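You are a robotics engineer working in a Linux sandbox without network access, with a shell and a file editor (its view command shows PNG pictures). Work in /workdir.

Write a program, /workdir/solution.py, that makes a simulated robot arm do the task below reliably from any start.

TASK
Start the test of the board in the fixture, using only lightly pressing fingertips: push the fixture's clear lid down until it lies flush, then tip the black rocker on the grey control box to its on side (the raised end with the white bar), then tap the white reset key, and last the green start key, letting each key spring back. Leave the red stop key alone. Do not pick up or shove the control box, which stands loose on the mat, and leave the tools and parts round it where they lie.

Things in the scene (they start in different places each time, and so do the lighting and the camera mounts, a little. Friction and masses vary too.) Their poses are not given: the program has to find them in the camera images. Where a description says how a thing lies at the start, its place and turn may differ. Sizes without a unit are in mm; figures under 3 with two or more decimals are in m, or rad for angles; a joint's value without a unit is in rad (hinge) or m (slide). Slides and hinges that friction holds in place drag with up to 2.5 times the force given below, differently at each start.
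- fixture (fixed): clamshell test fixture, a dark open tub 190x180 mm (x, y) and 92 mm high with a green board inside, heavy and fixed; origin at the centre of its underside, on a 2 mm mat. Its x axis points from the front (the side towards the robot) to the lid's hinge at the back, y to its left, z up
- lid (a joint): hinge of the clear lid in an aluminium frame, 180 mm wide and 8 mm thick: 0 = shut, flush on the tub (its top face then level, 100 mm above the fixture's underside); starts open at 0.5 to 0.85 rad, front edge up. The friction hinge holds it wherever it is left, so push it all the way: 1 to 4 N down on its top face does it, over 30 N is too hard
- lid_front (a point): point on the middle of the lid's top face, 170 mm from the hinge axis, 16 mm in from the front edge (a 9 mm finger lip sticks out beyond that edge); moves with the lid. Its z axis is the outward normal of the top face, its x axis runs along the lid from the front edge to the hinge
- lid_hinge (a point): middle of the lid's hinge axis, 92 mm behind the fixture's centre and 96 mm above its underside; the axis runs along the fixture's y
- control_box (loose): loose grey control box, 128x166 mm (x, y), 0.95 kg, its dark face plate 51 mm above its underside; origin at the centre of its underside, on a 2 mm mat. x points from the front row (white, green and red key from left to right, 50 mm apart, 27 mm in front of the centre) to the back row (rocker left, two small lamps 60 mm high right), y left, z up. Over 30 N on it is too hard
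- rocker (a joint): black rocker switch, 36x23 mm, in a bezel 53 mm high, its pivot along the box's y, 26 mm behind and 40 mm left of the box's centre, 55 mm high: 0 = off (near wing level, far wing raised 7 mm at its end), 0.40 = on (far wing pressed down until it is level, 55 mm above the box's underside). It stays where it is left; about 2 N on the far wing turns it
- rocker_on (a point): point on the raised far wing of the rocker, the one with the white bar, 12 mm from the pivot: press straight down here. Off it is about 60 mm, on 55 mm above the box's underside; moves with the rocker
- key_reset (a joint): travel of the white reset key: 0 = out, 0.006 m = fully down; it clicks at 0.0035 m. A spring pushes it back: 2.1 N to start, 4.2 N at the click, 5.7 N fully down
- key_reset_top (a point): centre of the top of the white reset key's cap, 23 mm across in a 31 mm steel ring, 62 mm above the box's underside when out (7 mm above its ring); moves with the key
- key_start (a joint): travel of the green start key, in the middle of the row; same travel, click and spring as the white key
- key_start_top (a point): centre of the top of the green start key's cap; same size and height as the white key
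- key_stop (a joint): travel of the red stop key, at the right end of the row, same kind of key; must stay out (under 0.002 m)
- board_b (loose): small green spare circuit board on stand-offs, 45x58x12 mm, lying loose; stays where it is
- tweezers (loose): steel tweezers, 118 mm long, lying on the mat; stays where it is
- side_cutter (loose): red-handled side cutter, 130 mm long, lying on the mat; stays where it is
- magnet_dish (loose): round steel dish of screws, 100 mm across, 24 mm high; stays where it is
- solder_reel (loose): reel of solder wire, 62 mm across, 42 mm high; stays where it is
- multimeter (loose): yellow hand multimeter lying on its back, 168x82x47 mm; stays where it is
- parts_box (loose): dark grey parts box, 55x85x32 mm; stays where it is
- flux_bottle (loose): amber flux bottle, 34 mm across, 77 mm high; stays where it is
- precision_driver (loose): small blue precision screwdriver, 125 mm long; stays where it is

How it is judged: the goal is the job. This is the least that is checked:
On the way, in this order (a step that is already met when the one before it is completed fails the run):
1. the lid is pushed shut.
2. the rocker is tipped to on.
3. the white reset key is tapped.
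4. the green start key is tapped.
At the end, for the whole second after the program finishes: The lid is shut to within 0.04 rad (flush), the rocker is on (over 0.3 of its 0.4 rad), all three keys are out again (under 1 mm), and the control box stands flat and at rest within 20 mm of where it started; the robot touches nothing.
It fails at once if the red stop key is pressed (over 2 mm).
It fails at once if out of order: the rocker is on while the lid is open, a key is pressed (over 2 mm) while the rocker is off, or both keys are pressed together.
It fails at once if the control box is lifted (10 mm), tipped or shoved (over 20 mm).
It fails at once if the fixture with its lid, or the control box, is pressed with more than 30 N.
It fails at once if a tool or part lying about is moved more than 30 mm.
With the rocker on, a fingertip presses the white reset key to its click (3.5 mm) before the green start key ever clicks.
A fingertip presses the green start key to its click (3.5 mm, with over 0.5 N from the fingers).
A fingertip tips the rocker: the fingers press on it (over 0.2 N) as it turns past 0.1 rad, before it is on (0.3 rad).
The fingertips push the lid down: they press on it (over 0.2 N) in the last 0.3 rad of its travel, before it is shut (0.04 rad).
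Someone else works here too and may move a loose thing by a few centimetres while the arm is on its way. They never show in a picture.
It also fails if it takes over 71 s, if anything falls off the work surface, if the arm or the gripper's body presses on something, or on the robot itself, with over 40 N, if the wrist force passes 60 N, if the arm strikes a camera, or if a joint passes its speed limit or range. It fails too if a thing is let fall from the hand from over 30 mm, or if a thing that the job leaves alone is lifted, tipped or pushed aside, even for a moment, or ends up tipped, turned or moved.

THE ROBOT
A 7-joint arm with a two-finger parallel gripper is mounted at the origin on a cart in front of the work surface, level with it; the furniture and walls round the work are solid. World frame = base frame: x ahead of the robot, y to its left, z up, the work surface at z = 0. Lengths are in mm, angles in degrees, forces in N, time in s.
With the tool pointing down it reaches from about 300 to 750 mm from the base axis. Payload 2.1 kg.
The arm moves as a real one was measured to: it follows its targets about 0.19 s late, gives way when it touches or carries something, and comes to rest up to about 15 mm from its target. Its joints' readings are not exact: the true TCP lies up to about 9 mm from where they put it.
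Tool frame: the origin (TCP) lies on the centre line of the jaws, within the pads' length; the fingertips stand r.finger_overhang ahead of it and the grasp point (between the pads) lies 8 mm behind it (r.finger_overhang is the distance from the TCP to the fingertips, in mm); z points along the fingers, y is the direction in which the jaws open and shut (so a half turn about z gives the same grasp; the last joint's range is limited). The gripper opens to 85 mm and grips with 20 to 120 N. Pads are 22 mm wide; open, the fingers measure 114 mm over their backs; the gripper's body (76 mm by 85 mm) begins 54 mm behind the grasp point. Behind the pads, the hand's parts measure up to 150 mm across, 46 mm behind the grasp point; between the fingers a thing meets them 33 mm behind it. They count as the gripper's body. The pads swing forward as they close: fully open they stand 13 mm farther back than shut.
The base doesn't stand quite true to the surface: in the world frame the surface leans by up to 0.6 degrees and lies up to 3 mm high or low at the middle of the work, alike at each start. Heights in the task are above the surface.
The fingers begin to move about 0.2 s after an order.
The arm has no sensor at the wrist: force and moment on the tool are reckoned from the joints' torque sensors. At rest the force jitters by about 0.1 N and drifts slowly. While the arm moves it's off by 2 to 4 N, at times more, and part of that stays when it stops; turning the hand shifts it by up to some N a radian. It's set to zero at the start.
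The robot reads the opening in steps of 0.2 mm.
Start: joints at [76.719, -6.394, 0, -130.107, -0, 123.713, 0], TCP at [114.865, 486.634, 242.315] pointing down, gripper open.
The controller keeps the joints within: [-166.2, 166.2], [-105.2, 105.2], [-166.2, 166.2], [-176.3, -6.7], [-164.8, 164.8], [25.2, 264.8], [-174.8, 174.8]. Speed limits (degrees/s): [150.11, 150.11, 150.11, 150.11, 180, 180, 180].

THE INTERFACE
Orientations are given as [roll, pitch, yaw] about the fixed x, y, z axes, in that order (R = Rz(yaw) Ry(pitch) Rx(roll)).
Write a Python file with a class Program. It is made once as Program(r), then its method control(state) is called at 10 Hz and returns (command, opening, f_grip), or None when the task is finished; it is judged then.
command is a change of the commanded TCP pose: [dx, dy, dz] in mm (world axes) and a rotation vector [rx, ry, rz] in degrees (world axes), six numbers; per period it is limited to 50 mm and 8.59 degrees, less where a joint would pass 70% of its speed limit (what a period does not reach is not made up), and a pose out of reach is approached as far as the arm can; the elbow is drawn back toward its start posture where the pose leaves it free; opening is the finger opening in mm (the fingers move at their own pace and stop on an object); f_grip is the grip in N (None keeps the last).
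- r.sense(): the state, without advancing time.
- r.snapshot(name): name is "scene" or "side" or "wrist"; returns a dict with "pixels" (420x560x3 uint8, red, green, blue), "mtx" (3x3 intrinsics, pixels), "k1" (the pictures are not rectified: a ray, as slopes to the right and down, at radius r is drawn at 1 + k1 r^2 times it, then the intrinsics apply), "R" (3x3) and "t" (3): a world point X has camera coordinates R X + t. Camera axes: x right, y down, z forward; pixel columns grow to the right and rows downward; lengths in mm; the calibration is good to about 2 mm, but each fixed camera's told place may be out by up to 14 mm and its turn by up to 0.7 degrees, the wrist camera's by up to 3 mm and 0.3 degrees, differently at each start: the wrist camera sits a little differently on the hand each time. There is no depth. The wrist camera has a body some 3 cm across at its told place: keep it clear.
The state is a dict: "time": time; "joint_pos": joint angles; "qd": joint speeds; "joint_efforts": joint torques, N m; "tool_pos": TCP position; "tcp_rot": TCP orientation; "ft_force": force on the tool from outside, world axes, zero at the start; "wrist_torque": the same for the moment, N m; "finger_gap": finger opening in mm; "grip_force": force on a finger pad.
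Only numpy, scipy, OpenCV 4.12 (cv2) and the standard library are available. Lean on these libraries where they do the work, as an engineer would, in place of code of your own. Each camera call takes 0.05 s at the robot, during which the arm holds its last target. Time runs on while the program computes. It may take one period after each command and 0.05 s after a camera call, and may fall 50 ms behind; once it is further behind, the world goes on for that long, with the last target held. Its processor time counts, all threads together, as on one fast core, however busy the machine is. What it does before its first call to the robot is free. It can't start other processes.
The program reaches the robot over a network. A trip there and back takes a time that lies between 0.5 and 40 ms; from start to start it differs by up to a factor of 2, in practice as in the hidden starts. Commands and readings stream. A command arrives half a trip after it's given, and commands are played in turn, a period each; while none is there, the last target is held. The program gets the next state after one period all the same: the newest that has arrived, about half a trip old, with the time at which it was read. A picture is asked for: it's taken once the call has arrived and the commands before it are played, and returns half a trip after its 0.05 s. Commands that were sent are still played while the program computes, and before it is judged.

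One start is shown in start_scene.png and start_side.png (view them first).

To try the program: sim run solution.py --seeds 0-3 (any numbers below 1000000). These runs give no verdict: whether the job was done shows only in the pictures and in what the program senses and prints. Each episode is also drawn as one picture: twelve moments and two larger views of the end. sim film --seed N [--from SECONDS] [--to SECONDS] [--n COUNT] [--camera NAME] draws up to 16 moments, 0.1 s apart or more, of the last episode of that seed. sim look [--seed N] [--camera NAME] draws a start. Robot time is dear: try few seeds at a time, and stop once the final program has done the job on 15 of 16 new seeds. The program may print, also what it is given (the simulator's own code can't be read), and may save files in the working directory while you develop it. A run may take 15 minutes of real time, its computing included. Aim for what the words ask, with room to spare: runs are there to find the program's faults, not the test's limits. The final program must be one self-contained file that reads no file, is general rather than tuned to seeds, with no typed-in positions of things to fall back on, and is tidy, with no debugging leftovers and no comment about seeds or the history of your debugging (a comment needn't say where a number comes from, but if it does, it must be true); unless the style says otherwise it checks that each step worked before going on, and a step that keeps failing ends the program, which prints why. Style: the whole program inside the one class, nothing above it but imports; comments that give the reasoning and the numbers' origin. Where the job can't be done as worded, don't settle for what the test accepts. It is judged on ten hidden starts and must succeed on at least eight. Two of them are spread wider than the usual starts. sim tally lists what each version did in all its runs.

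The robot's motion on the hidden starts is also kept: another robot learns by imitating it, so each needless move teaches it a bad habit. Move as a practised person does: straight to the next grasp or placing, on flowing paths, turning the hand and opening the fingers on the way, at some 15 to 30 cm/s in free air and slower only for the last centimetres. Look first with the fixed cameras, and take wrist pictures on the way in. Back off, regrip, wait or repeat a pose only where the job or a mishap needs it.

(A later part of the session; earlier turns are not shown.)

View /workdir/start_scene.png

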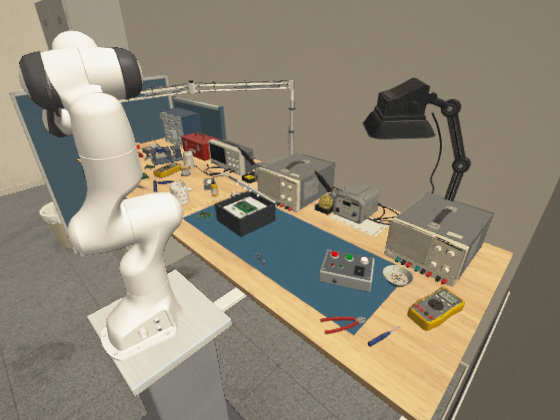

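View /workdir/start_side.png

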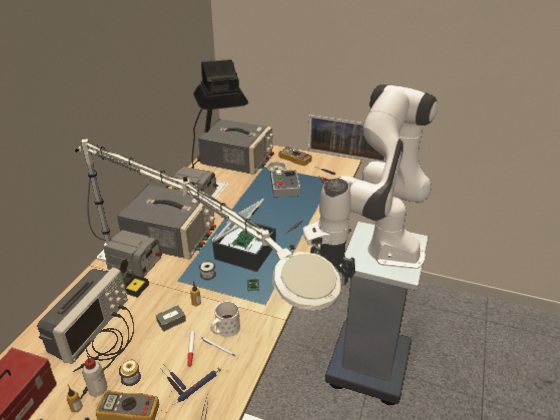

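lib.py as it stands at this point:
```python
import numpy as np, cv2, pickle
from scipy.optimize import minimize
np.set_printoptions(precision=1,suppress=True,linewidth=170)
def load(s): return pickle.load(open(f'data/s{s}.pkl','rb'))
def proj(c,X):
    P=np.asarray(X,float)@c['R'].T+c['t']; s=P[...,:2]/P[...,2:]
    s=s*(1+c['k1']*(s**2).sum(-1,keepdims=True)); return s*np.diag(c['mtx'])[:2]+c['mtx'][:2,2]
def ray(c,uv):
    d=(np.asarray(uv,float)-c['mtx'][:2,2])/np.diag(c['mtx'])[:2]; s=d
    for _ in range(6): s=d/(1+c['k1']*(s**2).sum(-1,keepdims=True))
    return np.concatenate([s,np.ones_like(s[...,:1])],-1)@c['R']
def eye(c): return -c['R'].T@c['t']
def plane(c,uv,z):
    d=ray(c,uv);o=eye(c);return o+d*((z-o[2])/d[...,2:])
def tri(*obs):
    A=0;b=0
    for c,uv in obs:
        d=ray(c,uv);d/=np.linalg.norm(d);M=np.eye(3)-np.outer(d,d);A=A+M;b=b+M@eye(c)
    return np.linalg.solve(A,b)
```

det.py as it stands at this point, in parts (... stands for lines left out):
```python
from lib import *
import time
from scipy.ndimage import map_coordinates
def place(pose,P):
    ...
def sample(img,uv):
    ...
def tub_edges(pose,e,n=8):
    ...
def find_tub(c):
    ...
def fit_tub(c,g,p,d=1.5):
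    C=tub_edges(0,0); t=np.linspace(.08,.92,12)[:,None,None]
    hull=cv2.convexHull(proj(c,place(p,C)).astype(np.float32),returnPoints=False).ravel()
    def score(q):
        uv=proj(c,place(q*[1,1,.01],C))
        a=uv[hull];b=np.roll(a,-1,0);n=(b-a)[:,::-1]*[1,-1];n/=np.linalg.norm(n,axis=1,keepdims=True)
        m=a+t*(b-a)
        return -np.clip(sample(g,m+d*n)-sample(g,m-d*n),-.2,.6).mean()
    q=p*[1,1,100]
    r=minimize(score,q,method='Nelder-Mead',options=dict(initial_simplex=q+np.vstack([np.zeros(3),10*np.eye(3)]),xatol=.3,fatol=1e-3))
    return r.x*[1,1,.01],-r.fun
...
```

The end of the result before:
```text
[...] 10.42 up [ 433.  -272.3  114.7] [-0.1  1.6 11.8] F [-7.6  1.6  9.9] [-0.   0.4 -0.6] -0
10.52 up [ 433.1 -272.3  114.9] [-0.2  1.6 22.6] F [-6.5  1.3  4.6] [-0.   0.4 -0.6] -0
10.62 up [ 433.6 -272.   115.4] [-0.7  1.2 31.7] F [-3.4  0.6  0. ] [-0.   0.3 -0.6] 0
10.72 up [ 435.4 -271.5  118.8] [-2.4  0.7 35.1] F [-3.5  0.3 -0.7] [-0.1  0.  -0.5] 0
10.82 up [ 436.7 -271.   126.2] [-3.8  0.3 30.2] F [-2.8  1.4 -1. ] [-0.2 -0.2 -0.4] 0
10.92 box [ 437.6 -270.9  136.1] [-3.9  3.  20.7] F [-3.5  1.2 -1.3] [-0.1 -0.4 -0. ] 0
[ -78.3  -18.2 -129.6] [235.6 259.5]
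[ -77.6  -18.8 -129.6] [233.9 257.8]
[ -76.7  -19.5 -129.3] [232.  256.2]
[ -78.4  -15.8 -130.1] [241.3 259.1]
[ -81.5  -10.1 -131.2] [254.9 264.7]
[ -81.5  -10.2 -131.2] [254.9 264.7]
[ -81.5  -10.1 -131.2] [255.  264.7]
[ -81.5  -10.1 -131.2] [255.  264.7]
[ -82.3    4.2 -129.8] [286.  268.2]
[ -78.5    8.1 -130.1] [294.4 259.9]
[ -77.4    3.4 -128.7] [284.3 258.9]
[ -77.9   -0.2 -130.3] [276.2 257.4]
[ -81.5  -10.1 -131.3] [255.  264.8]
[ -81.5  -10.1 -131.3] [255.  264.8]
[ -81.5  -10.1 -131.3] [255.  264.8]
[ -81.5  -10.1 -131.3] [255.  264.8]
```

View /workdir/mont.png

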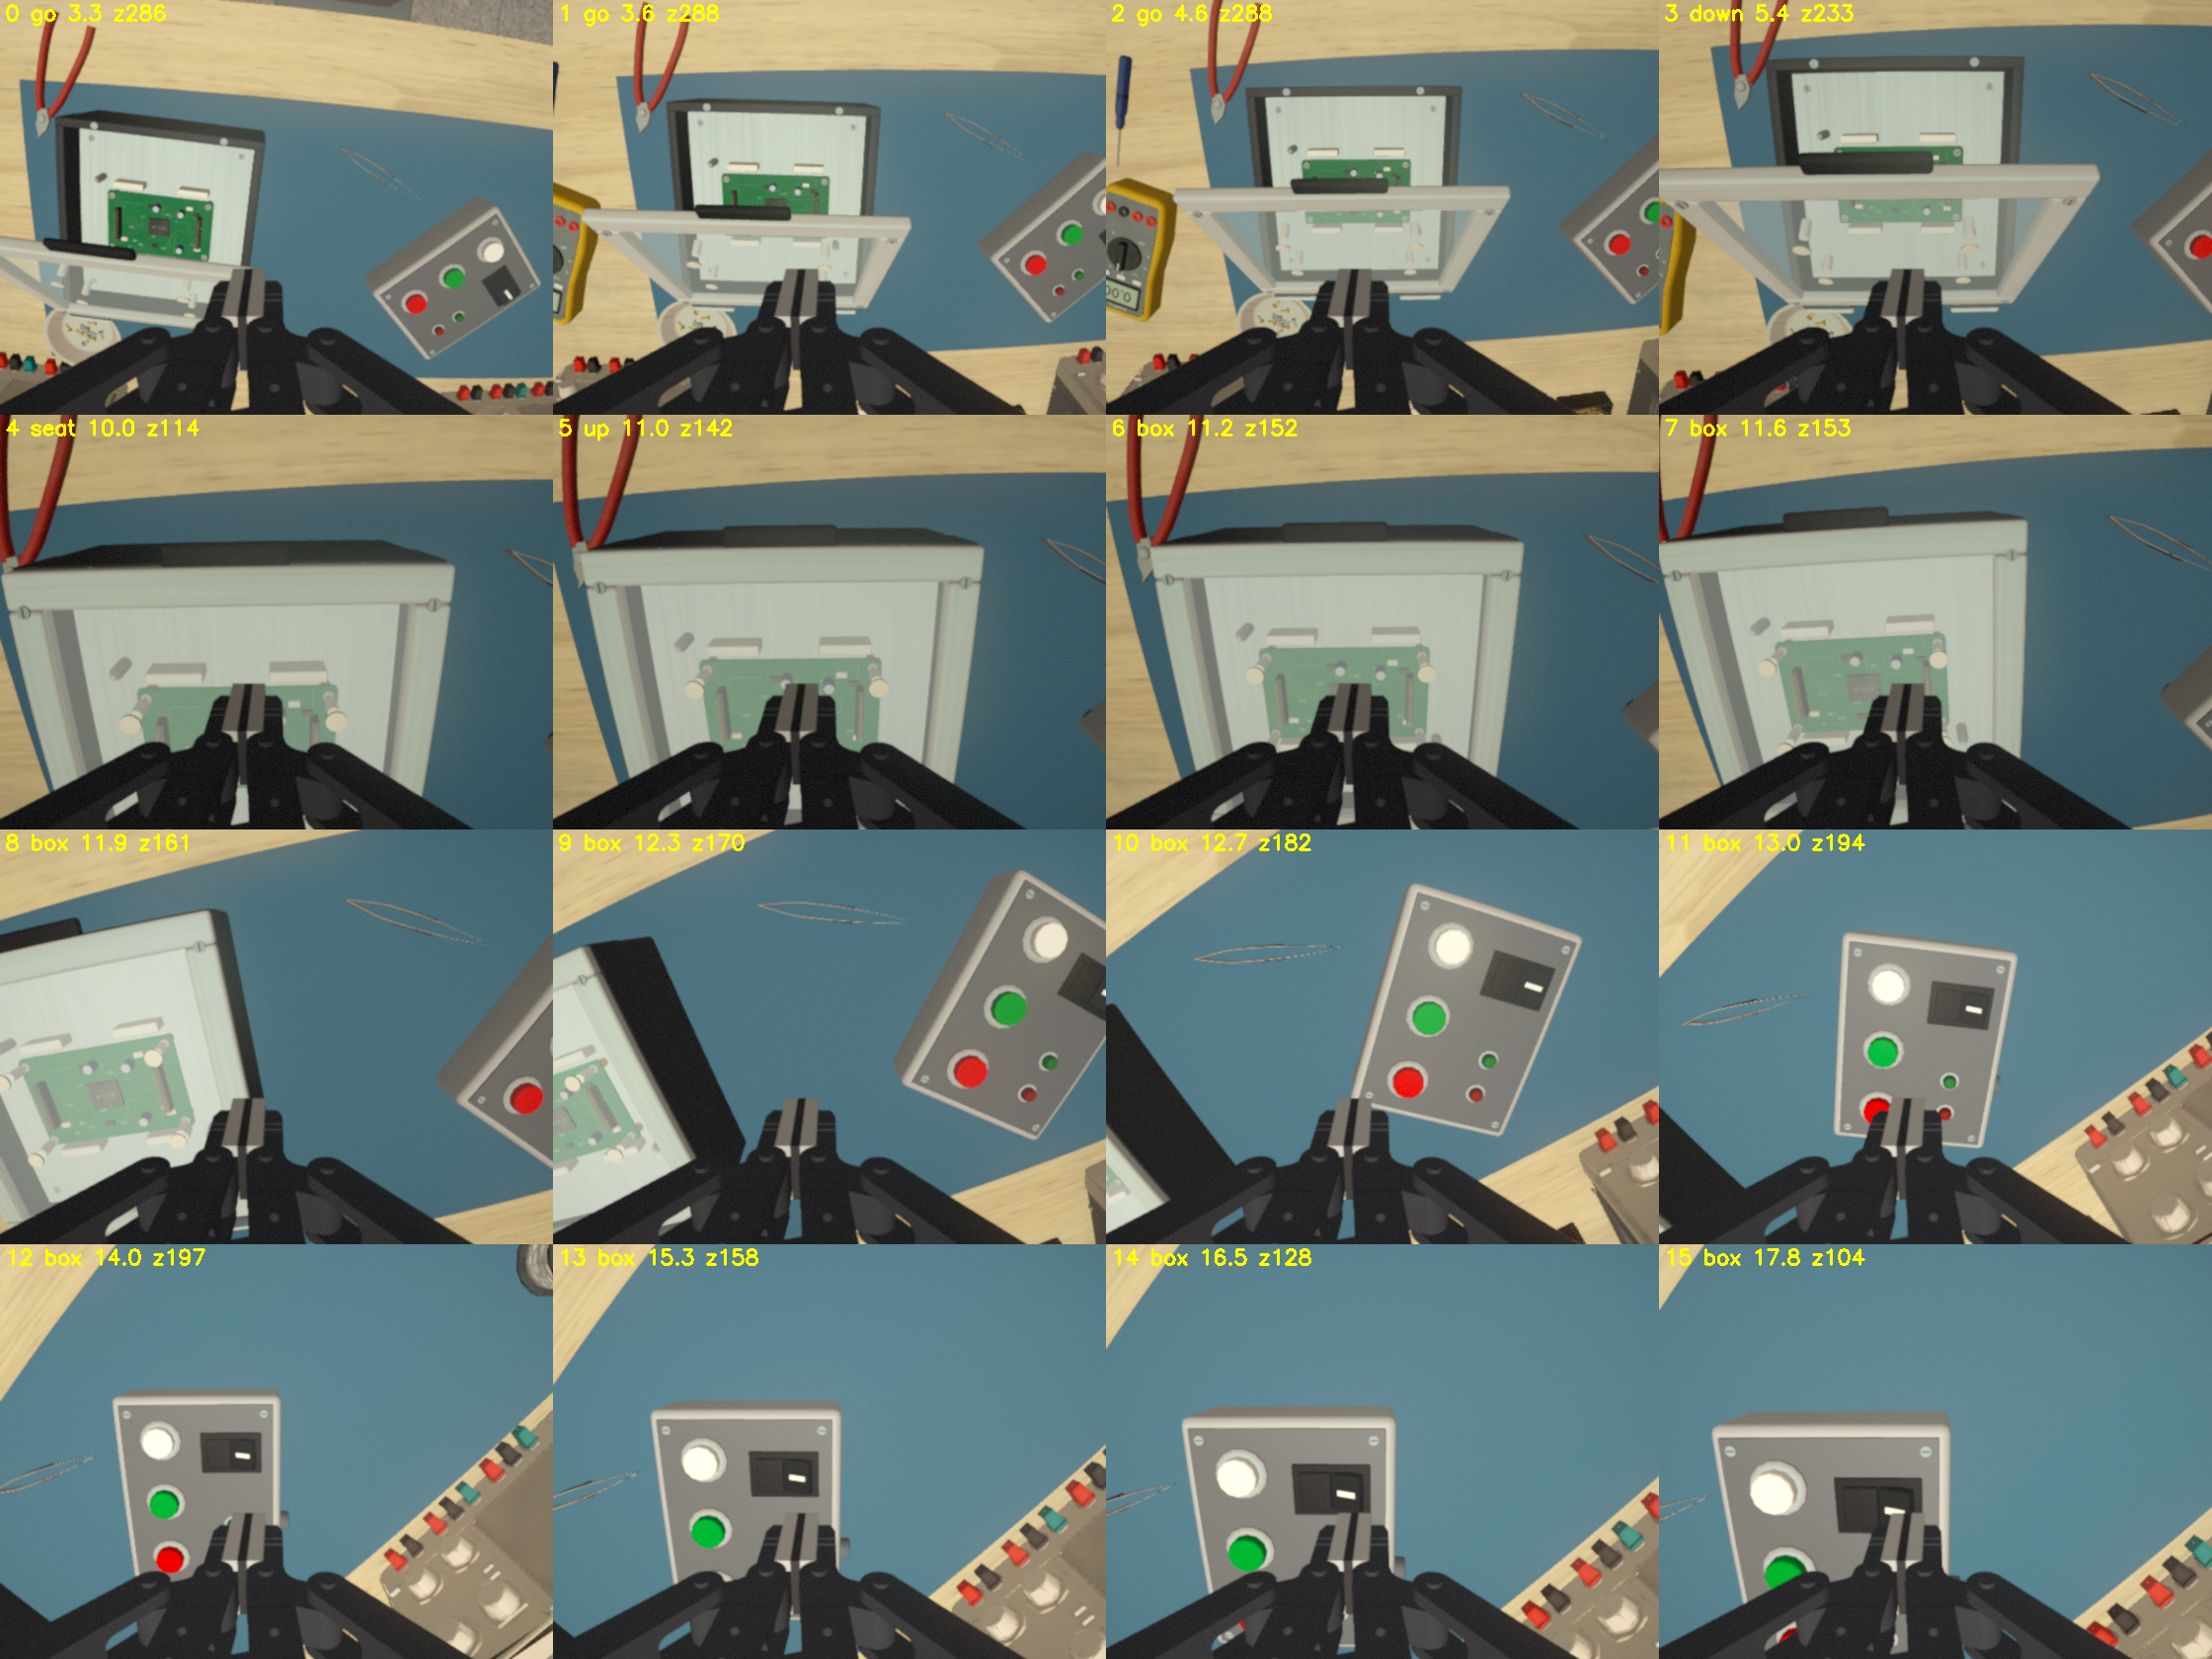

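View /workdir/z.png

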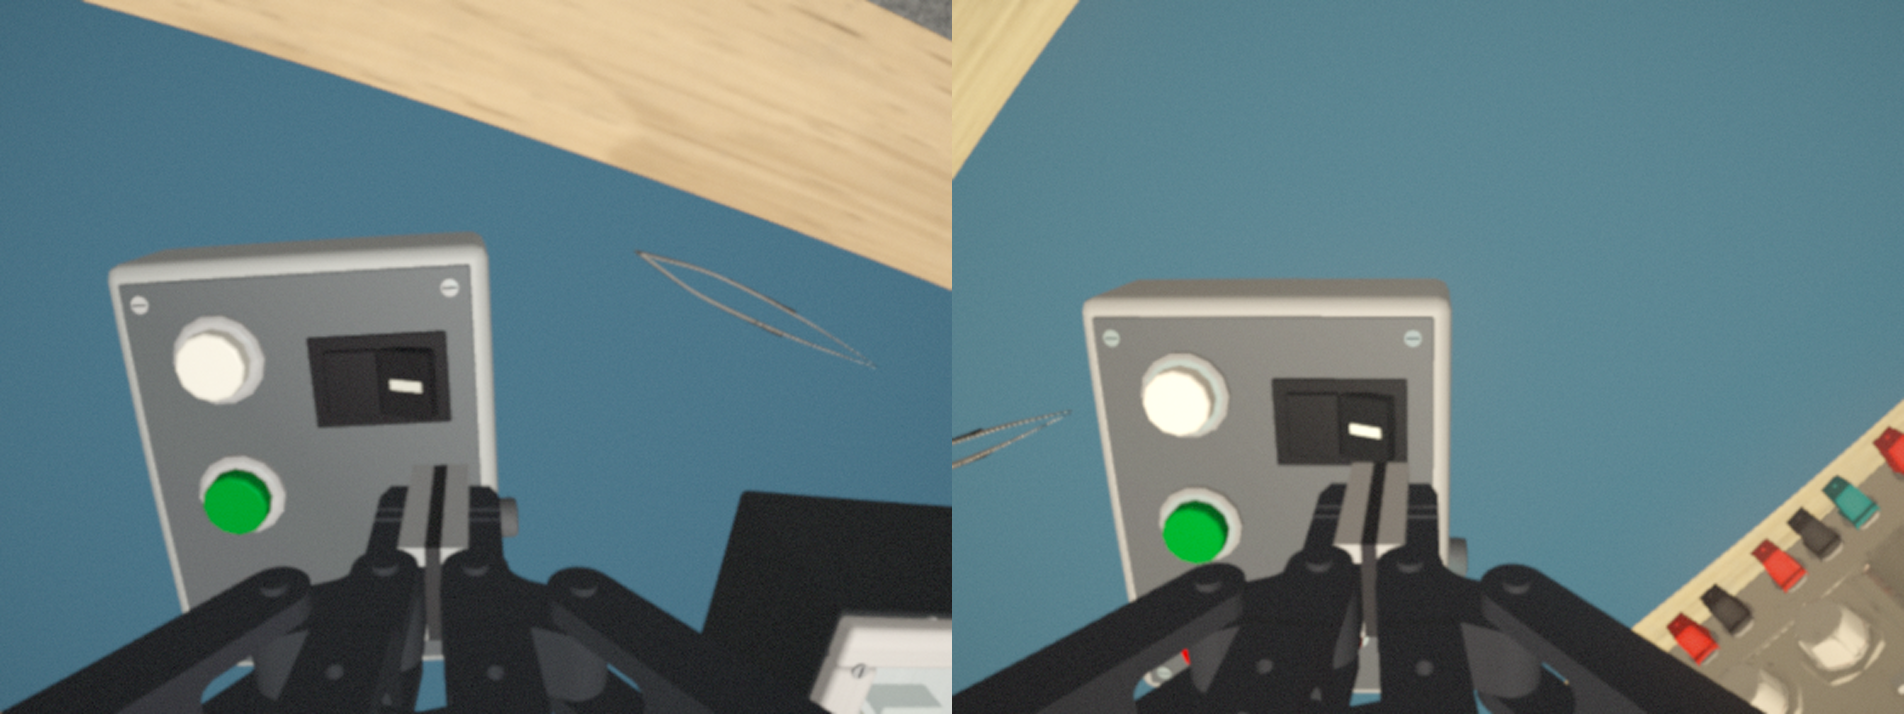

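```bash
cd /workdir; cat > solution.py <<'E'
from itertools import combinations

import cv2
import numpy as np
from scipy.interpolate import BSpline
from scipy.ndimage import map_coordinates
from scipy.optimize import least_squares, minimize
from scipy.spatial.transform import Rotation


class Program:
    """Shut the fixture's lid, tip the rocker, tap reset, tap start.

    The shut fingers, pointing down, serve as one fingertip. The fixed cameras give the rough
    places and wrist pictures on the way in correct them. Wrist pictures share the joint readings'
    error, so that error drops out. Every push ends by feel, not at a planned height.

    Units are mm, s, N and rad. The pose of a thing is (x, y, yaw, height of its underside).
    The job is one generator that yields a command per period.
    """

    class Failure(Exception):
        """A step has failed for good; the message says why."""

    # From the task's description. Points are in their thing's own frame.
    MAT = 2.0
    TUB = np.array([[x, y, z] for z in (0, 92) for x, y in ((-95, -90), (95, -90), (95, 90), (-95, 90))], float)
    HINGE_X, HINGE_Z, LID_TOP, LID_WIDEST = 92.0, 96.0, 100.0, 0.85
    PAD_HALF = 11.0
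    RESET, START = np.array([-27.0, 50, 62]), np.array([-27.0, 0, 62])
    ROCKER_ON = 55.0
    # The fingertip is some 15 mm thick. Centred 14 mm past the pivot (2 mm past rocker_on) it
    # covers the wing's raised end and stays well off the near wing, which has to rise.
    ROCKER = np.array([26.0 + 14, 40, 61])

    # Marks by which the box is known: the centres of their blobs. A coloured cap's blob takes in
    # its side, hence the lower height. The bar's place was measured in wrist pictures.
    MARKS = {"white": (-27, 50, 62), "green": (-27, 0, 59), "red": (-27, -50, 59), "bar": (36, 40, 59.5)}
    BAR_ON = (37, 40, 55.5)
    # Upper outline of the shut gripper in wrist pictures (columns, rows), read off them, with
    # some 10 pixels to spare for the camera's seat.
    GRIPPER = ((0, 150, 200, 212, 232, 280, 300, 312, 355, 520), (402, 320, 320, 275, 260, 260, 275, 320, 320, 420))

    PERIOD, SNAPSHOT = 0.1, 0.05
    FAST, SWEEP, CREEP = 280.0, 130.0, 22.0  # mm/s: free air, pushing the lid, feeling for a stop
    ACCEL = 600.0  # mm/s^2, along the path and across it
    TURN = 0.95  # rad/s: keeps even a period lengthened by a picture under the 8.59 degree limit
    TRIES = 3

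    def __init__(self, r):
        self.r = r
        self.script = self.job()
        self.state = None
        self.ref = self.sent = None  # fingertip (x, y, z, yaw): where it should be, and as commanded
        self.trim = np.zeros(2)  # added to the command against joint friction
        self.history = []  # (time, reference, vertical force) of each period
        self.seen, self.aim = {}, {}  # poses as last seen, and eased towards that for steering
        self.sure = set()  # the things whose pose the wrist camera vouches for
        self.wing_tilt = None  # slope of the rocker's far wing as last seen: 0.4 off, 0 on
        self.box_base = None  # height of the box's underside, once it is known by touch
        self.over = None  # the point of the box that the fingertip is poised over

    def control(self, state):
        self.state = state
        return next(self.script, None)

    # ---------------------------------------------------------------- the job

    def job(self):
        self.ref = np.append(self.tip(), np.radians(self.state["tcp_rot"][2]))
        self.sent = self.ref.copy()
        try:
            self.survey()
            yield from self.shut_lid()
            yield from self.insist("tipping the rocker", self.tip_rocker)
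            yield from self.insist("tapping the reset key", lambda: self.tap(self.RESET))
            yield from self.insist("tapping the start key", lambda: self.tap(self.START))
            print("Done: lid shut, rocker on, reset and start tapped.")
        except self.Failure as why:
            print("Stopped:", why)
        if self.history:
            yield from self.withdraw()

    def insist(self, what, step):
        """Run a step, which returns a complaint or None, until it works or the tries are used up."""
        for _ in range(self.TRIES):
            complaint = yield from step()
            if not complaint:
                return
            print(f"{what}: {complaint}")
        raise self.Failure(f"{what} failed {self.TRIES} times, last because {complaint}")

    def survey(self):
        """First look. The side camera is often blocked by the lamp's boom, so it is the reserve."""
        for name in ("scene", "side"):
            cam = self.r.snapshot(name)
            if "tub" not in self.seen:
                self.find_tub(cam)
            if "box" not in self.seen:
                self.find_box(cam)
            if len(self.seen) == 2:
                return
        if "tub" not in self.seen:  # A box hidden by the open lid may still turn up later.
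            raise self.Failure("neither fixed camera shows the fixture")

    def shut_lid(self):
        """Pass over the lid's lip, then come down the lid's own arc, so the finger need not slide."""
        # The arc starts at the widest opening and so meets the lid wherever it stands. The pads'
        # front edge does the pushing, 160 mm from the hinge: 26 mm in from the lid's edge.
        radius = 160.0
        angles = np.linspace(self.LID_WIDEST, 0.07, 6)
        arc = np.column_stack([self.HINGE_X - radius * np.cos(angles) + self.PAD_HALF, 0 * angles,
                               self.LID_TOP + radius * np.sin(angles)])
        above = arc[0] + (0, 0, 60)  # 280 mm high; the lip, 195 mm from the hinge, reaches 246 mm
        start = self.ref.copy()

        def route():
            pose = self.aim["tub"]
            top = np.append(self.place(pose, above), pose[2])
            cruise = [np.append(start[:2] + f * (top[:2] - start[:2]), [top[2], start[3] + g * (top[3] - start[3])])
                      for f, g in ((0.35, 0.4), (0.8, 0.95))]
            return ([(*p, self.FAST) for p in (start, *cruise, top)]
                    + [(*p, pose[2], self.SWEEP) for p in self.place(pose, arc)])

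        def watch():
            # Pictures help only from when the tub comes into view until the hand goes down.
            near = np.linalg.norm(self.tip()[:2] - self.seen["tub"][:2]) < 260
            if self.tip()[2] < arc[0, 2] + 10 or (not near and "box" in self.seen):
                return False
            cam = self.wrist_picture()
            if near and self.fit_tub(cam, self.seen["tub"]):
                self.sure.add("tub")
            if "box" not in self.seen:
                self.find_box(cam)
            return True

        if not (yield from self.follow(route, self.CREEP, watch, ("tub", above[2] - 15))):
            raise self.Failure("the wrist camera does not show the fixture where it was first seen")

        def seat():
            # The level is taken while the lid drags, so a stop is a force above the drag, whatever
            # that is. The stop must lie where a flush lid does, within the readings' 9 mm.
            flush = self.MAT + self.LID_TOP
            height = yield from self.press(firm=4.0, lowest=flush - 15)
            if height is None:
                raise self.Failure("the fingertip met no lid")
            return f"it stops {height - flush:.0f} mm high" if height > flush + 9 else None

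        yield from self.insist("shutting the lid", seat)

    def tip_rocker(self):
        if not (yield from self.reach(self.ROCKER)):
            return "the box is not where it was seen"
        # The rocker turns at up to 5 N, so only a stop that bears more is the end of its travel.
        expected = self.aim["box"][3] + self.ROCKER_ON
        height = yield from self.press(firm=6.5, lowest=expected - 12)
        if height is None or abs(height - expected) > 8:
            return "the fingertip found no stop at the rocker's height"
        self.box_base = height - self.ROCKER_ON
        # A key pressed with the rocker off spoils the test. The way to the reset key uncovers the
        # wing, so it is checked there without a move of its own.
        self.wing_tilt = None
        yield from self.reach(self.RESET)
        if self.wing_tilt is None:
            return "its white bar is not to be seen"
        return f"its wing still stands {self.wing_tilt:.2f} rad up" if self.wing_tilt > 0.12 else None

    def tap(self, key):
        if self.over is not key and not (yield from self.reach(key)):
            return "the box is not where it was seen"
        # The key clicks at 3.5 mm and 4.2 N and bottoms at 6 mm and 5.7 N. Turning back at 5 mm
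        # lets the lagging arm come to rest about at the bottom.
        top = self.box_base + key[2]
        height = yield from self.press(firm=7.5, lowest=top - 10, enough=top - 5)
        if height is None:
            return "the fingertip met no key"
        return f"it went down only {top - height:.1f} mm" if top - height < 4 else None

    def reach(self, point):
        """Lift off, cross and come down to just over a point of the box. True if poised there."""
        self.over = None
        if "box" not in self.seen:
            self.find_box(self.r.snapshot("scene"))
        if "box" not in self.seen:
            raise self.Failure("no camera shows the control box")
        # The jaws' axis goes along the box's x. The fingertip's thin way then lies along the
        # rocker, and the camera sees the wing from the side, which shows its slope.
        # Of the two such turns, the one nearer the arm's own bearing keeps the last joint mid-range.
        box = self.aim["box"]
        bearing = (self.ref[3] + np.arctan2(box[1], box[0])) / 2
        turn = np.pi / 2 + np.pi * np.round((bearing - box[2] - np.pi / 2) / np.pi)
        # With the box in hand a low hop will do. Otherwise the way leads high enough to clear the
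        # fixture and to show the whole face plate to the wrist camera.
        hop = "box" in self.sure and self.box_base is not None
        self.unload()
        start = self.ref.copy()

        def route():
            pose = self.aim["box"].copy()
            if self.box_base is not None:
                pose[3] = self.box_base
            goal, yaw = self.place(pose, point), pose[2] + turn
            x, y, z = goal
            high = z + (30 if hop else 105)
            rows = [start, (*start[:2], min(start[2] + 20, high), start[3]), (*start[:2], high, start[3])]
            if not hop:
                rows.append((*(0.25 * start[:2] + 0.75 * goal[:2]), high, 0.1 * start[3] + 0.9 * yaw))
            rows += [(x, y, high, yaw), (x, y, z + (18 if hop else 35), yaw), (x, y, z + 7, yaw)]
            return [(*row, self.FAST) for row in rows]

        def watch():
            self.track_box(self.wrist_picture())
            return True

        if not hop:
            self.sure.discard("box")
        # Unless the box is seen, the fingertip stays above the fixture's and the bottle's height.
        gate = None if hop else ("box", self.LID_TOP + 40)
        if not (yield from self.follow(route, self.CREEP, watch, gate)):
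            self.find_box(self.r.snapshot("scene"))
            return False
        # A last look, as the box may have been moved. Normally the fingertip is in line by now.
        watch()
        for _ in range(15):
            if "box" not in self.sure:
                return False
            self.ref = np.array(route()[-1][:4])
            if np.linalg.norm(self.tip()[:2] - self.place(self.seen["box"], point)[:2]) < 6:
                self.over = point
                return True
            yield self.command()
        return False

    def withdraw(self):
        """Rise clear, which lets the last key spring back, and see that the arm has followed."""
        self.unload()
        start = self.ref.copy()
        yield from self.follow(lambda: [(*start + (0, 0, dz, 0), self.FAST) for dz in (0, 30, 60)], 0.0)
        for _ in range(10):
            if self.tip()[2] > start[2] + 30:
                return
            yield self.command()

    # ---------------------------------------------------------------- motion

    def tip(self):
        hand = Rotation.from_euler("xyz", self.state["tcp_rot"], degrees=True)
        return self.state["tool_pos"] + hand.apply([0, 0, self.r.finger_overhang])

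    def command(self, trimming=True):
        """This period's command towards self.ref, with the fingers shut."""
        now = self.state["time"]
        self.history.append((now, self.ref.copy(), self.state["ft_force"][2]))
        # A new sighting is taken up over a few periods, so that the path bends without a jerk.
        for name, pose in self.seen.items():
            most = (10, 10, 0.04, 3)
            self.aim[name] += np.clip(0.45 * (pose - self.aim[name]), np.negative(most), most)
        if trimming:
            # Friction leaves the arm some mm beside its target. Integrate the miss against the
            # reference of 0.25 s ago (the lag seen in trials), but only while sideways speed is
            # low: at speed the miss is mostly error in that lag, and the trim fades instead.
            times, refs, _ = zip(*self.history[-6:])
            past = np.array([np.interp(now - 0.25, times, [p[i] for p in refs]) for i in (0, 1)])
            calm = 1 / (1 + (np.linalg.norm(self.ref[:2] - past) / 8) ** 4)
            self.trim += 0.25 * (calm * (past - self.tip()[:2]) - (1 - calm) * self.trim)
            self.trim = np.clip(self.trim, -15, 15)
        step = self.ref + (*self.trim, 0, 0) - self.sent
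        step /= max(1.0, np.linalg.norm(step[:3]) / 48, abs(step[3]) / 0.145)  # inside a period's limits
        self.sent += step
        return [*step[:3], 0.0, 0.0, np.degrees(step[3])], 0.0, 20.0

    def follow(self, route, end_speed, watch=None, gate=None):
        """Run along the spline through route(): rows of (x, y, z, yaw, speed limit).

        The route is asked for anew each period, so it moves with the things it leads to. watch() may
        take a picture every third period and says whether it did. gate = (thing, height) bars the
        way down below that height until the wrist camera has seen the thing. False if it never does.
        """
        count = len(route())
        knots = np.r_[0, 0, np.linspace(0, 1, count - 1), 1, 1]
        stations = np.arange(300)
        basis = BSpline.design_matrix(stations / stations[-1], knots, 2)
        station, speed, waited, tick = 0.0, 0.0, 0, 0
        while station < stations[-1]:
            tick += 1
            # The target is held during a picture; a longer step afterwards keeps the pace even.
            dt = self.PERIOD + (self.SNAPSHOT if watch and tick % 3 == 0 and watch() else 0)
            path = basis @ np.array(route(), float)
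            chords = np.diff(path[:, :3], axis=0)
            ds = np.linalg.norm(chords, axis=1) + 1e-6
            s = np.r_[0, np.cumsum(ds)]
            bend = np.linalg.norm(np.diff(chords / ds[:, None], axis=0), axis=1) / ds[1:]
            limit = path[:, 4].copy()
            limit[1:-1] = np.minimum(limit[1:-1], np.maximum(np.sqrt(self.ACCEL / (bend + 1e-6)), 60))
            limit[1:] = np.minimum(limit[1:], self.TURN * ds / (abs(np.diff(path[:, 3])) + 1e-9))
            limit[-1] = end_speed
            last = stations[-1]
            if gate and gate[0] not in self.sure:
                barred = np.flatnonzero(path[:, 2] >= gate[1])[-1]
                if station <= barred:
                    last, limit[barred] = barred, 0.0
            # Brake in time for every limit ahead.
            limit = np.sqrt(np.minimum.accumulate((limit ** 2 + 2 * self.ACCEL * s)[::-1])[::-1] - 2 * self.ACCEL * s + 1e-6)
            here = np.interp(station, stations, s)
            for _ in range(10):
                speed = min(speed + self.ACCEL * dt / 10, max(np.interp(here, s, limit), 10.0))
                here += speed * dt / 10
            station = min(np.interp(here, s, stations), last)
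            waited += station == last
            if waited > 12:
                return False
            self.ref = np.array([np.interp(station, stations, path[:, i]) for i in range(4)])
            yield self.command()
        return True

    def press(self, firm, lowest, enough=-np.inf):
        """Creep down until the fingertip stands still against `firm` N more than at the outset, or
        feels a spring below the height `enough`. Returns its height; None if it passes `lowest`.
        """
        self.over = None
        level = np.median([force for _, _, force in self.history[-5:]])  # the reading has an offset
        before = self.tip()[2]
        for _ in range(50):
            load = self.state["ft_force"][2] - level
            self.ref[2] -= self.CREEP * self.PERIOD
            yield self.command(trimming=load < 1.5 and before > lowest + 18)
            height, load = self.tip()[2], self.state["ft_force"][2] - level
            if (load > firm and before - height < 0.4) or (load > 3 and height < enough):
                return height
            if self.state["ft_force"][2] > 22:  # well short of the 30 N allowed
                raise self.Failure("the fingertip is jammed")
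            if height < lowest:
                break
            before = height
        return None

    def unload(self):
        """The arm gives about 1 mm per N, so after a push its target lies below the fingertip."""
        if self.state["ft_force"][2] > 2 or self.tip()[2] < self.LID_TOP + 15:
            self.ref[2] = max(self.ref[2], self.tip()[2])

    # ---------------------------------------------------------------- camera geometry

    @staticmethod
    def place(pose, points):
        """World places of a thing's points, for one pose or for an array of poses."""
        points = np.asarray(points, float)
        x, y, yaw, z = np.asarray(pose).T[..., None] if np.ndim(pose) > 1 else pose
        a, b, c = points.T
        return np.stack([x + np.cos(yaw) * a - np.sin(yaw) * b, y + np.sin(yaw) * a + np.cos(yaw) * b, z + c], -1)

    @staticmethod
    def project(cam, points):
        local = points @ cam["R"].T + cam["t"]
        # Slopes are clipped far outside the picture, where the lens formula would fold back.
        slopes = np.clip(local[..., :2] / np.maximum(local[..., 2:], 1), -1.2, 1.2)
        slopes = slopes * (1 + cam["k1"] * (slopes ** 2).sum(-1, keepdims=True))
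        return slopes * np.diag(cam["mtx"])[:2] + cam["mtx"][:2, 2]

    @staticmethod
    def eye(cam):
        return -cam["R"].T @ cam["t"]

    @staticmethod
    def sample(image, pixels):
        return map_coordinates(image, [pixels[..., 1], pixels[..., 0]], order=1, mode="nearest")

    def wrist_picture(self):
        return dict(self.r.snapshot("wrist"), on_hand=True)

    def in_view(self, cam, pixels):
        rows, columns = cam["pixels"].shape[:2]
        u, v = pixels[..., 0], pixels[..., 1]
        bottom = np.interp(u, *self.GRIPPER) if "on_hand" in cam else rows
        return (u > 2) & (u < columns - 3) & (v > 2) & (v < bottom - 3)

    def shows(self, cam, point, radius):
        """Whether a level disc round a point lies wholly in the picture and clear of the gripper."""
        rim = np.linspace(0, 2 * np.pi, 8, endpoint=False)
        ring = point + radius * np.column_stack([np.cos(rim), np.sin(rim), 0 * rim])
        return self.in_view(cam, self.project(cam, ring)).all()

    @staticmethod
    def top_view(cam, corner, size, scale):
        """The picture redrawn on a level plane: pixel (i, j) shows corner + scale * (i, j, 0)."""
        plane = np.column_stack([scale * cam["R"][:, :2], cam["R"] @ corner + cam["t"]])
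        maps = cv2.initUndistortRectifyMap(cam["mtx"], np.array([cam["k1"], 0, 0, 0]), np.linalg.inv(plane),
                                           np.eye(3), tuple(int(n / scale) for n in size), cv2.CV_32FC1)
        return cv2.remap(cam["pixels"], *maps, cv2.INTER_LINEAR)

    def note(self, name, pose):
        pose = np.array(pose, float)
        if name in self.aim:  # keep the yaw continuous
            pose[2] += 2 * np.pi * np.round((self.aim[name][2] - pose[2]) / (2 * np.pi))
        self.seen[name] = pose
        self.aim.setdefault(name, pose.copy())

    # ---------------------------------------------------------------- seeing the fixture

    @staticmethod
    def log_brightness(cam):
        """Differences of this are ratios of brightness, which the lighting changes little."""
        return np.log(np.maximum.reduce(cv2.split(cam["pixels"])).astype(np.float32) + 10)

    def find_tub(self, cam):
        """Search the arm's reach for two dark walls with a lighter mat before and nest behind them."""
        side = np.sign(self.eye(cam)[1])
        along = np.linspace(-0.8, 0.8, 5)
        walls = [p for a in along for z in (20, 75) for p in ((-95, 90 * a, z), (95 * a, 90 * side, z))]
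        lighter = [p for a in along for p in ((-115, 90 * a, 0), (95 * a, 110 * side, 0))]
        lighter += [(x, y, 78) for x in (-45, 45) for y in (-45, 45)]
        # The tub is nearly square; its front is the side towards the robot, so within 45 degrees.
        poses = np.stack(np.meshgrid(np.arange(330, 760, 15), np.arange(-480, 481, 15),
                                     np.radians(np.arange(-36, 37, 18)), [self.MAT]), -1).reshape(-1, 4)
        image = cv2.GaussianBlur(self.log_brightness(cam), (0, 0), 1.2)
        light, dark = (self.sample(image, self.project(cam, self.place(poses, p))).mean(1) for p in (lighter, walls))
        self.fit_tub(cam, poses[np.argmax(light - dark)])

    def fit_tub(self, cam, guess):
        """Fit the tub's outline, dark inside and lighter outside. True if enough of it is there."""
        corners = self.project(cam, self.place(guess, self.TUB))
        first = cv2.convexHull(corners.astype(np.float32), returnPoints=False).ravel()
        second = np.roll(first, -1)
        along = np.linspace(0.06, 0.94, 12)[:, None, None]
        points = (self.TUB[first] + along * (self.TUB[second] - self.TUB[first])).reshape(-1, 3)
        outward = (corners[second] - corners[first])[:, ::-1] * (1, -1)
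        outward = np.tile(outward / np.linalg.norm(outward, axis=1, keepdims=True), (len(along), 1))
        sharp = self.log_brightness(cam)
        pixels_per_mm = cam["mtx"][0, 0] / np.linalg.norm(self.place(guess, (0, 0, 92)) - self.eye(cam))
        wide = max(3.0, 4 * pixels_per_mm)
        soft = cv2.GaussianBlur(sharp, (0, 0), wide / 2)

        def contrast(pose, image, gap):
            at = self.project(cam, self.place(pose, points))
            step = self.sample(image, at + gap * outward) - self.sample(image, at - gap * outward)
            return np.clip(step, -0.2, 0.6) * self.in_view(cam, at)  # clipped, so no one edge rules

        # The fixed cameras' stated errors can put a first guess some 40 mm out.
        shifts = np.arange(-55, 56, 5)
        poses = guess + np.stack(np.meshgrid(shifts, shifts, [0], [0]), -1).reshape(-1, 4)
        pose = poses[np.argmax(contrast(poses, soft, wide).sum(1))]
        unit = np.diag([1, 1, 0.01, 0])[:3]  # 0.01 rad moves the walls about as much as 1 mm
        for image, gap, spread in ((soft, wide, 8), (sharp, wide / 2, 3)):
            fit = minimize(lambda q: -contrast(pose + q @ unit, image, gap).sum(), np.zeros(3), method="Nelder-Mead",
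                           options=dict(initial_simplex=spread * np.eye(4, 3, -1), xatol=0.5, fatol=0.05, maxfev=70))
            pose = pose + fit.x @ unit
        # The front wall's edge fixes x and a side wall's edge fixes y: both must be there.
        found = contrast(pose, sharp, wide / 2) > 0.15
        front = (points[:, 0] == -95) & (abs(points[:, 1]) < 90)
        flank = (abs(points[:, 1]) == 90) & (abs(points[:, 0]) < 95)
        if (found & front).sum() < 8 or (found & flank).sum() < 8:
            return False
        self.note("tub", pose)
        return True

    # ---------------------------------------------------------------- seeing the control box

    def blobs(self, cam, corner, size, scale):
        """Candidates for the marks, as (name, place on the plane of the top view)."""
        view = self.top_view(cam, corner, size, scale)
        red, green, blue = (c.astype(np.float32) for c in cv2.split(view))
        grey = np.minimum.reduce(cv2.split(view))
        # A cap's top is 415 mm^2; a coloured one seen aslant adds its side. The lamps are far smaller.
        masks = [("red", red - np.maximum(green, blue) > 0.3 * (red + 40), 270, 1000),
                 ("green", green - np.maximum(red, blue) > 0.15 * (green + 40), 270, 1000)]
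        if "on_hand" in cam and scale <= 1:
            # The level that parts the white cap from its steel ring depends on the light: try several.
            masks += [("white", grey > level, 350, 500) for level in range(240, 130, -12)]
            ground = cv2.morphologyEx(grey, cv2.MORPH_OPEN, np.ones((7, 7), np.uint8))
            masks.append(("bar", (grey > 110) & (ground < 0.45 * grey), 12, 70))
        found = []
        for name, mask, least, most in masks:
            _, _, stats, centres = cv2.connectedComponentsWithStats(mask.astype(np.uint8))
            area, span = stats[:, 4] * scale ** 2, stats[:, 2:4].max(1) * scale
            longest = {"white": 27, "bar": 16}.get(name, 50)
            for centre in centres[(area > least) & (area < most) & (span <= longest)]:
                spot = corner + (*(scale * centre), 0)
                repeat = any(n == name and np.linalg.norm(p - spot) < 5 for n, p in found)
                if not repeat and self.shows(cam, spot, 6 if name == "bar" else 12):
                    found.append((name, spot))
        return found

    def match_box(self, cam, blobs, prior=None):
        """The box pose that explains the most blobs (at least two), or None."""
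        eye, grey = self.eye(cam), np.minimum.reduce(cv2.split(cam["pixels"])).astype(np.float32)
        base = self.MAT if prior is None else prior[3]
        marks = dict(self.MARKS, bar=self.BAR_ON) if self.box_base is not None else self.MARKS

        def spot(blob, base):
            """Where the blob's ray passes its mark's height."""
            name, point = blob
            return (eye + (point - eye) * (base + marks[name][2] - eye[2]) / (point[2] - eye[2]))[:2]

        def miss(pose, blob):
            return self.place(pose, marks[blob[0]])[:2] - spot(blob, pose[3])

        best, best_score = None, 0
        for a, b in combinations(blobs, 2):
            seen, known = spot(b, base) - spot(a, base), np.subtract(marks[b[0]], marks[a[0]])[:2]
            slack = 0.08 if "on_hand" in cam else 0.25  # a far cap is only a few pixels
            if a[0] == b[0] or abs(np.linalg.norm(seen) / np.linalg.norm(known) - 1) > slack:
                continue
            pose = np.array([0, 0, np.arctan2(seen[1], seen[0]) - np.arctan2(known[1], known[0]), base])
            pose[:2] -= (miss(pose, a) + miss(pose, b)) / 2
            members = [c for c in blobs if c is a or c is b or np.linalg.norm(miss(pose, c)) < 5]
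            # The white key must be much lighter than the rocker's black near wing, if both show.
            probes = self.project(cam, self.place(pose, [self.RESET, (18, 40, 55)]))
            white, black = self.sample(grey, probes)
            checked = self.in_view(cam, probes).all()
            if checked and white - black < 80:
                continue
            # Two blobs alone count only close to what was known before.
            if len(members) < 3 and not (checked if prior is None else np.cos(pose[2] - prior[2]) > 0.85):
                continue
            score = len(members) + checked * (white - black) / 255
            if score > best_score:
                best, best_score = (pose, members), score
        if best is None:
            return None
        # The marks' spacing gives the height too, but only three marks seen from close by do it well.
        pose, members = best
        hold = 0.1 if "on_hand" in cam and len(members) > 2 else 10
        return least_squares(lambda q: np.concatenate([miss(q, m) for m in members] + [[hold * (q[3] - base)]]),
                             pose, method="lm").x

    def find_box(self, cam):
        """Search all of the arm's reach for the red and the green key."""
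        corner = np.array([250, -560, self.MAT + self.RESET[2]])
        pose = self.match_box(cam, self.blobs(cam, corner, (560, 1120), 2.0))
        if pose is not None:
            self.note("box", pose)

    def track_box(self, cam):
        """Correct the box's pose from a wrist picture, and read the rocker if its bar shows."""
        prior = self.seen["box"]
        # The window holds the marks even after a poor first guess and a move of some centimetres.
        blobs = self.blobs(cam, self.place(prior, (0, 0, self.RESET[2])) - (160, 160, 0), (320, 320), 1.0)
        pose = self.match_box(cam, blobs, prior)
        if pose is not None:
            self.note("box", pose)
            self.sure.add("box")
        places = {name: self.place(self.seen["box"], mark) for name, mark in self.MARKS.items()}
        there = {name for name, p in blobs if np.linalg.norm((p - places[name])[:2]) < 7}
        # Close up the gripper hides most marks. If none is there of those that should show, the
        # box has been moved.
        if not there and any(self.shows(cam, p, 15) for p in places.values()):
            self.sure.discard("box")
        if "bar" in there:
            self.read_rocker(cam)

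    def read_rocker(self, cam):
        """Seen from the side, the white bar on a raised wing looks turned against the box's x axis."""
        pose = self.seen["box"]
        centre = self.place(pose, self.BAR_ON)
        sight = centre - self.eye(cam)
        lean_x, lean_y, _ = Rotation.from_euler("z", -pose[2]).apply(sight / -sight[2])
        if abs(lean_y) < 0.25:
            return
        patch = self.top_view(cam, centre - (12, 12, 0), (24, 24), 0.25).min(2)
        _, labels, stats, centres = cv2.connectedComponentsWithStats((patch > 0.6 * patch[24:72, 24:72].max()).astype(np.uint8))
        bar = 1 + np.argmin(np.linalg.norm(centres[1:] - 48, axis=1))
        m = cv2.moments((labels == bar).astype(np.uint8))
        slant = np.tan(np.arctan2(2 * m["mu11"], m["mu20"] - m["mu02"]) / 2 - pose[2])
        # A rise of h shifts a point by h * lean in the top view; solve that for the rise per length.
        self.wing_tilt = np.arctan(slant / (lean_y - slant * lean_x))
E
cat > off.py <<'E'
from lib import *
import time,sys
from solution import Program
K=[1,1,57.3,1]
if 's' in sys.argv[1]:
  for s in range(24):
    d=load(s);o=[]
    for n in('scene','side'):
        p=Program(None);t=time.time();p.find_tub(d[n]);p.find_box(d[n]);o+=[p.seen.get(k,np.zeros(4))[:3]*K[:3] for k in('tub','box')]
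    print(s,*o,'%.2f'%(time.time()-t))
if 'w' in sys.argv[1]:
 for f in sys.argv[2:]:
    L,P=pickle.load(open(f,'rb'))[:2];p=Program(None);p.find_tub(P[0]);p.find_box(P[0]);g=p.seen['tub'].copy();print(f,p.seen)
    for c in P[1:]:
        if c['name']!='wrist':continue
        c['on_hand']=1;t=time.time();o=''
        if c['st']['tool_pos'][2]>228: ok=p.fit_tub(c,g);o=('tub',p.seen['tub']*K) if ok else 'no'
        t1=time.time();p.wing_tilt=None;old=p.seen['box'];p.track_box(c);t2=time.time()
        b=p.seen['box'];bl=p.blobs(c,p.place(b,(0,0,62))-(160,160,0),(320,320),1.)
        print('%.1f'%c['st']['time'],c['st']['tool_pos'],o,b*K if b is not old else '-',''.join(n[0] for n,_ in bl),p.sure,p.wing_tilt and round(p.wing_tilt,2),'%.3f %.3f'%(t1-t,t2-t1))
E
OMP_NUM_THREADS=1 python3 off.py sw data/ex_547.pkl data/ex_479.pkl
```

```text
0 [547.6 179.   10. ] [ 494.  -110.4 -250.6] [514.1 193.8  10.8] [ 463.7  -75.  -249.4] 0.05
1 [ 479.5 -272.9   -2.4] [539.2  59.   44.5] [ 458.9 -288.1   -2.2] [0. 0. 0.] 0.05
2 [514.9 196.2  10.3] [ 483.6 -297.   -87.7] [532.3 201.3   8.8] [ 504.9 -278.1  -90.4] 0.05
3 [523.9 235.  -12.5] [ 446.7 -118.4  -22.9] [535.9 200.8 -13.7] [ 459.9 -164.6  -23.3] 0.05
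4 [ 538.4 -170.6    4. ] [ 490.   239.3 -186.6] [ 535.9 -161.9    3.6] [ 493.5  249.1 -187.7] 0.05
5 [ 542.7 -207.5  -14. ] [ 568.4  206.3 -112.5] [ 541.9 -204.6  -16. ] [ 578.   218.1 -113.6] 0.05
6 [ 583.9 -164.    16.6] [ 488.4  124.1 -121.4] [ 571.8 -205.1   13.3] [0. 0. 0.] 0.05
7 [581.  233.5  -7.6] [ 479.5 -237.2   11.1] [0. 0. 0.] [ 490.5 -227.4   12. ] 0.05
8 [ 561.7 -215.    13. ] [590.8 127.7 -39.2] [ 529.1 -248.2    9.6] [0. 0. 0.] 0.05
9 [ 590.  -154.5    9.2] [ 561.2  181.7 -144.6] [ 583.9 -122.9    9. ] [ 549.3  203.3 -143.7] 0.05
10 [ 543.3 -169.5   -0. ] [533.5 279.1 -45.9] [ 516.9 -154.1    2.8] [507.1 286.5 -46.2] 0.05
11 [ 536.4 -248.6    7.3] [ 494.8  131.1 -220.2] [ 572.5 -260.7    6.9] [0. 0. 0.] 0.05
12 [ 529.9 -191.1   -4.9] [ 576.9  238.8 -222.2] [ 546.9 -192.7   -4.9] [ 596.8  250.4 -220.9] 0.05
13 [567.4 -75.1 -25.1] [551.9 184.   25. ] [0. 0. 0.] [535.9 177.3  22.9] 0.05
14 [ 563.9 -157.1    4.8] [ 558.3  250.7 -135.5] [ 577.8 -187.4    3.7] [ 570.3  220.6 -136.3] 0.05
15 [576.3 187.1   2.7] [ 585.3 -210.7 -189.8] [566.2 196.7   5.9] [ 575.5 -189.4 -191.2] 0.05
16 [546.9 174.5   4. ] [ 484.5 -269.6 -212.8] [575.1 143.1   1.7] [ 511.4 -301.9 -213.9] 0.05
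17 [528.7 232.9  -9.1] [ 472.5 -232.6   45.6] [528.1 189.3  -8.9] [ 469.4 -283.7   43.5] 0.05
18 [ 572.7 -191.7   14.8] [ 513.   119.4 -166.6] [ 555.5 -162.1   14.7] [0. 0. 0.] 0.05
19 [565.  191.6  -6.1] [ 440.3 -169.6 -156.4] [607.9 183.9  -4. ] [ 482.2 -171.8 -156. ] 0.05
20 [ 534.3 -241.3   -2.3] [514.5  61.5 -94.1] [ 543.  -268.2   -2.6] [525.4  44.1 -95.5] 0.05
21 [ 609.5 -198.     5.1] [556.4 332.1 -58.9] [ 570.4 -199.     2.5] [515.3 313.  -59.3] 0.05
22 [509.  166.4  -1.4] [ 568.  -239.2   42.7] [513.9 178.2  -1.2] [ 572.5 -221.5   43.4] 0.05
23 [ 586.3 -226.2    5.2] [539.1  86.8 -16.7] [ 577.5 -220.9    5.7] [0. 0. 0.] 0.05
data/ex_547.pkl {'tub': array([547.6, 179. ,   0.2,   2. ]), 'box': array([ 494. , -110.4,   -4.4,    2. ])}
0.4 [115.2 486.2 241.2] no -  set() None 0.011 0.005
0.7 [131.3 479.2 239. ] no -  set() None 0.011 0.003
1.1 [169.5 456.  242.1] no -  set() None 0.011 0.003
1.4 [218.5 421.3 248.3] no -  set() None 0.012 0.003
1.8 [277.3 377.1 255.5] no -  set() None 0.013 0.003
2.2 [337.2 326.3 260.8] ('tub', array([548.6, 160.2,  11.8,   2. ])) -  set() None 0.012 0.003
2.5 [391.6 280.1 272.5] ('tub', array([546.8, 159. ,  10.3,   2. ])) -  set() None 0.011 0.003
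2.9 [447.8 236.4 278.7] ('tub', array([545.2, 158.7,   9.8,   2. ])) -  set() None 0.011 0.003
3.2 [490.3 203.9 283.3] ('tub', array([542.3, 157.7,  10.3,   2. ])) -  set() None 0.012 0.003
3.6 [518.6 183.2 286.1] ('tub', array([540.5, 156.7,  10.7,   2. ])) -  set() None 0.012 0.003
4.5 [527.9 178.2 286.8] ('tub', array([538.9, 156.9,  11. ,   2. ])) -  set() None 0.011 0.003
5.4 [546.8 175.9 233. ] ('tub', array([542.9, 154.3,   7.7,   2. ])) -  set() None 0.010 0.003
10.2 [501.3 169.8 111.8]  - b set() None 0.000 0.003
11.2 [506.3 172.7 137.4]  - b set() None 0.000 0.003
11.4 [506.2 171.6 147.4]  - b set() None 0.000 0.003
11.8 [505.5 154.6 147.9]  - b set() None 0.000 0.003
12.2 [497.2 108.8 156.9]  - b set() None 0.000 0.003
12.5 [484.7  53.7 168. ]  - b set() None 0.000 0.003
12.9 [470.7  -5.5 179.5]  [ 488.4 -120.5 -249.7    6.8] rgwb {'box'} None 0.000 0.005
13.2 [459.2 -51.2 188.7]  [ 487.4 -120.8 -249.5    6.2] rgwb {'box'} None 0.000 0.006
14.2 [450.6 -83.9 194.7]  [ 486.7 -121.  -249.4    5.6] rgwb {'box'} None 0.000 0.006
15.4 [440.1 -85.2 158.9]  [ 486.6 -120.1 -249.2    4.5] gwb {'box'} 0.44 0.000 0.006
16.7 [440.2 -85.3 129.2]  [ 486.4 -119.2 -249.2    4.5] gwb {'box'} 0.45 0.000 0.006
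17.9 [440.2 -85.2 104.6]  [ 485.9 -118.5 -249.2    4.5] wb {'box'} 0.44 0.000 0.005
data/ex_479.pkl {'tub': array([ 479.5, -272.9,   -0. ,    2. ]), 'box': array([539.2,  59. ,   0.8,   2. ])}
0.4 [115.  485.7 240.7] no -  set() None 0.012 0.004
0.7 [129.8 464.2 236.4] no -  set() None 0.011 0.003
1.1 [162.4 404.1 242.4] no -  set() None 0.011 0.003
1.5 [206.2 312.2 250. ] no -  set() None 0.006 0.003
1.8 [255.9 200.2 259. ] no -  set() None 0.009 0.003
2.2 [302.7  89.1 265.5] no [536.2  51.7  45.   10.4] rgw {'box'} None 0.013 0.005
2.5 [341.6 -21.1 274.3] no -  {'box'} None 0.011 0.003
2.9 [ 383.6 -122.6  282. ] ('tub', array([ 477.2, -289.2,   -2.4,    2. ])) [529.5  39.3  44.   10.4] wb {'box'} None 0.013 0.005
3.3 [ 419.6 -201.2  286.2] ('tub', array([ 473.7, -288.3,   -2.8,    2. ])) [535.9  46.2  45.4  -5.1] rrgwb set() None 0.011 0.006
3.6 [ 445.5 -254.5  288.1] ('tub', array([ 470.7, -289.1,   -2.9,    2. ])) [533.2  44.9  45.2  -5.1] rrg {'box'} None 0.011 0.005
4.6 [ 456.  -271.7  288.3] ('tub', array([ 440.9, -286.1,    0.2,    2. ])) - r {'box'} None 0.010 0.003
5.4 [ 479.6 -268.7  233.4] ('tub', array([ 453.4, -286.4,   -0.8,    2. ])) -  {'box'} None 0.009 0.003
10.0 [ 433.  -272.3  114.5]  -  {'box'} None 0.000 0.002
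11.0 [ 437.8 -271.   141.6]  -  {'box'} None 0.000 0.003
11.2 [ 438.1 -269.4  152.1]  -  {'box'} None 0.000 0.003
11.6 [ 449.6 -242.3  152.7]  -  {'box'} None 0.000 0.003
11.9 [ 470.2 -174.2  160.8]  - r {'box'} None 0.000 0.003
12.3 [490.7 -86.7 170.5]  [533.4  46.7  45.1   0.6] rgw {'box'} None 0.000 0.005
12.7 [506.4  -3.7 182.4]  [535.1  46.1  44.7   1.6] rgwb {'box'} None 0.000 0.006
13.0 [522.1  67.9 194.3]  [536.5  45.5  44.4   0.7] gwb {'box'} None 0.000 0.005
14.0 [537.7 114.3 197. ]  [537.1  45.2  44.2   1.7] gwb {'box'} 0.43 0.000 0.006
15.3 [536.2 114.4 157.6]  [536.6  45.7  44.4   1.7] gwb {'box'} 0.41 0.000 0.006
16.5 [536.2 114.  128.4]  - w {'box'} None 0.000 0.003
17.8 [536.3 113.5 103.9]  - w {'box'} None 0.000 0.003
/workdir/solution.py:427: RuntimeWarning: invalid value encountered in divide
  outward = np.tile(outward / np.linalg.norm(outward, axis=1, keepdims=True), (len(along), 1))
```

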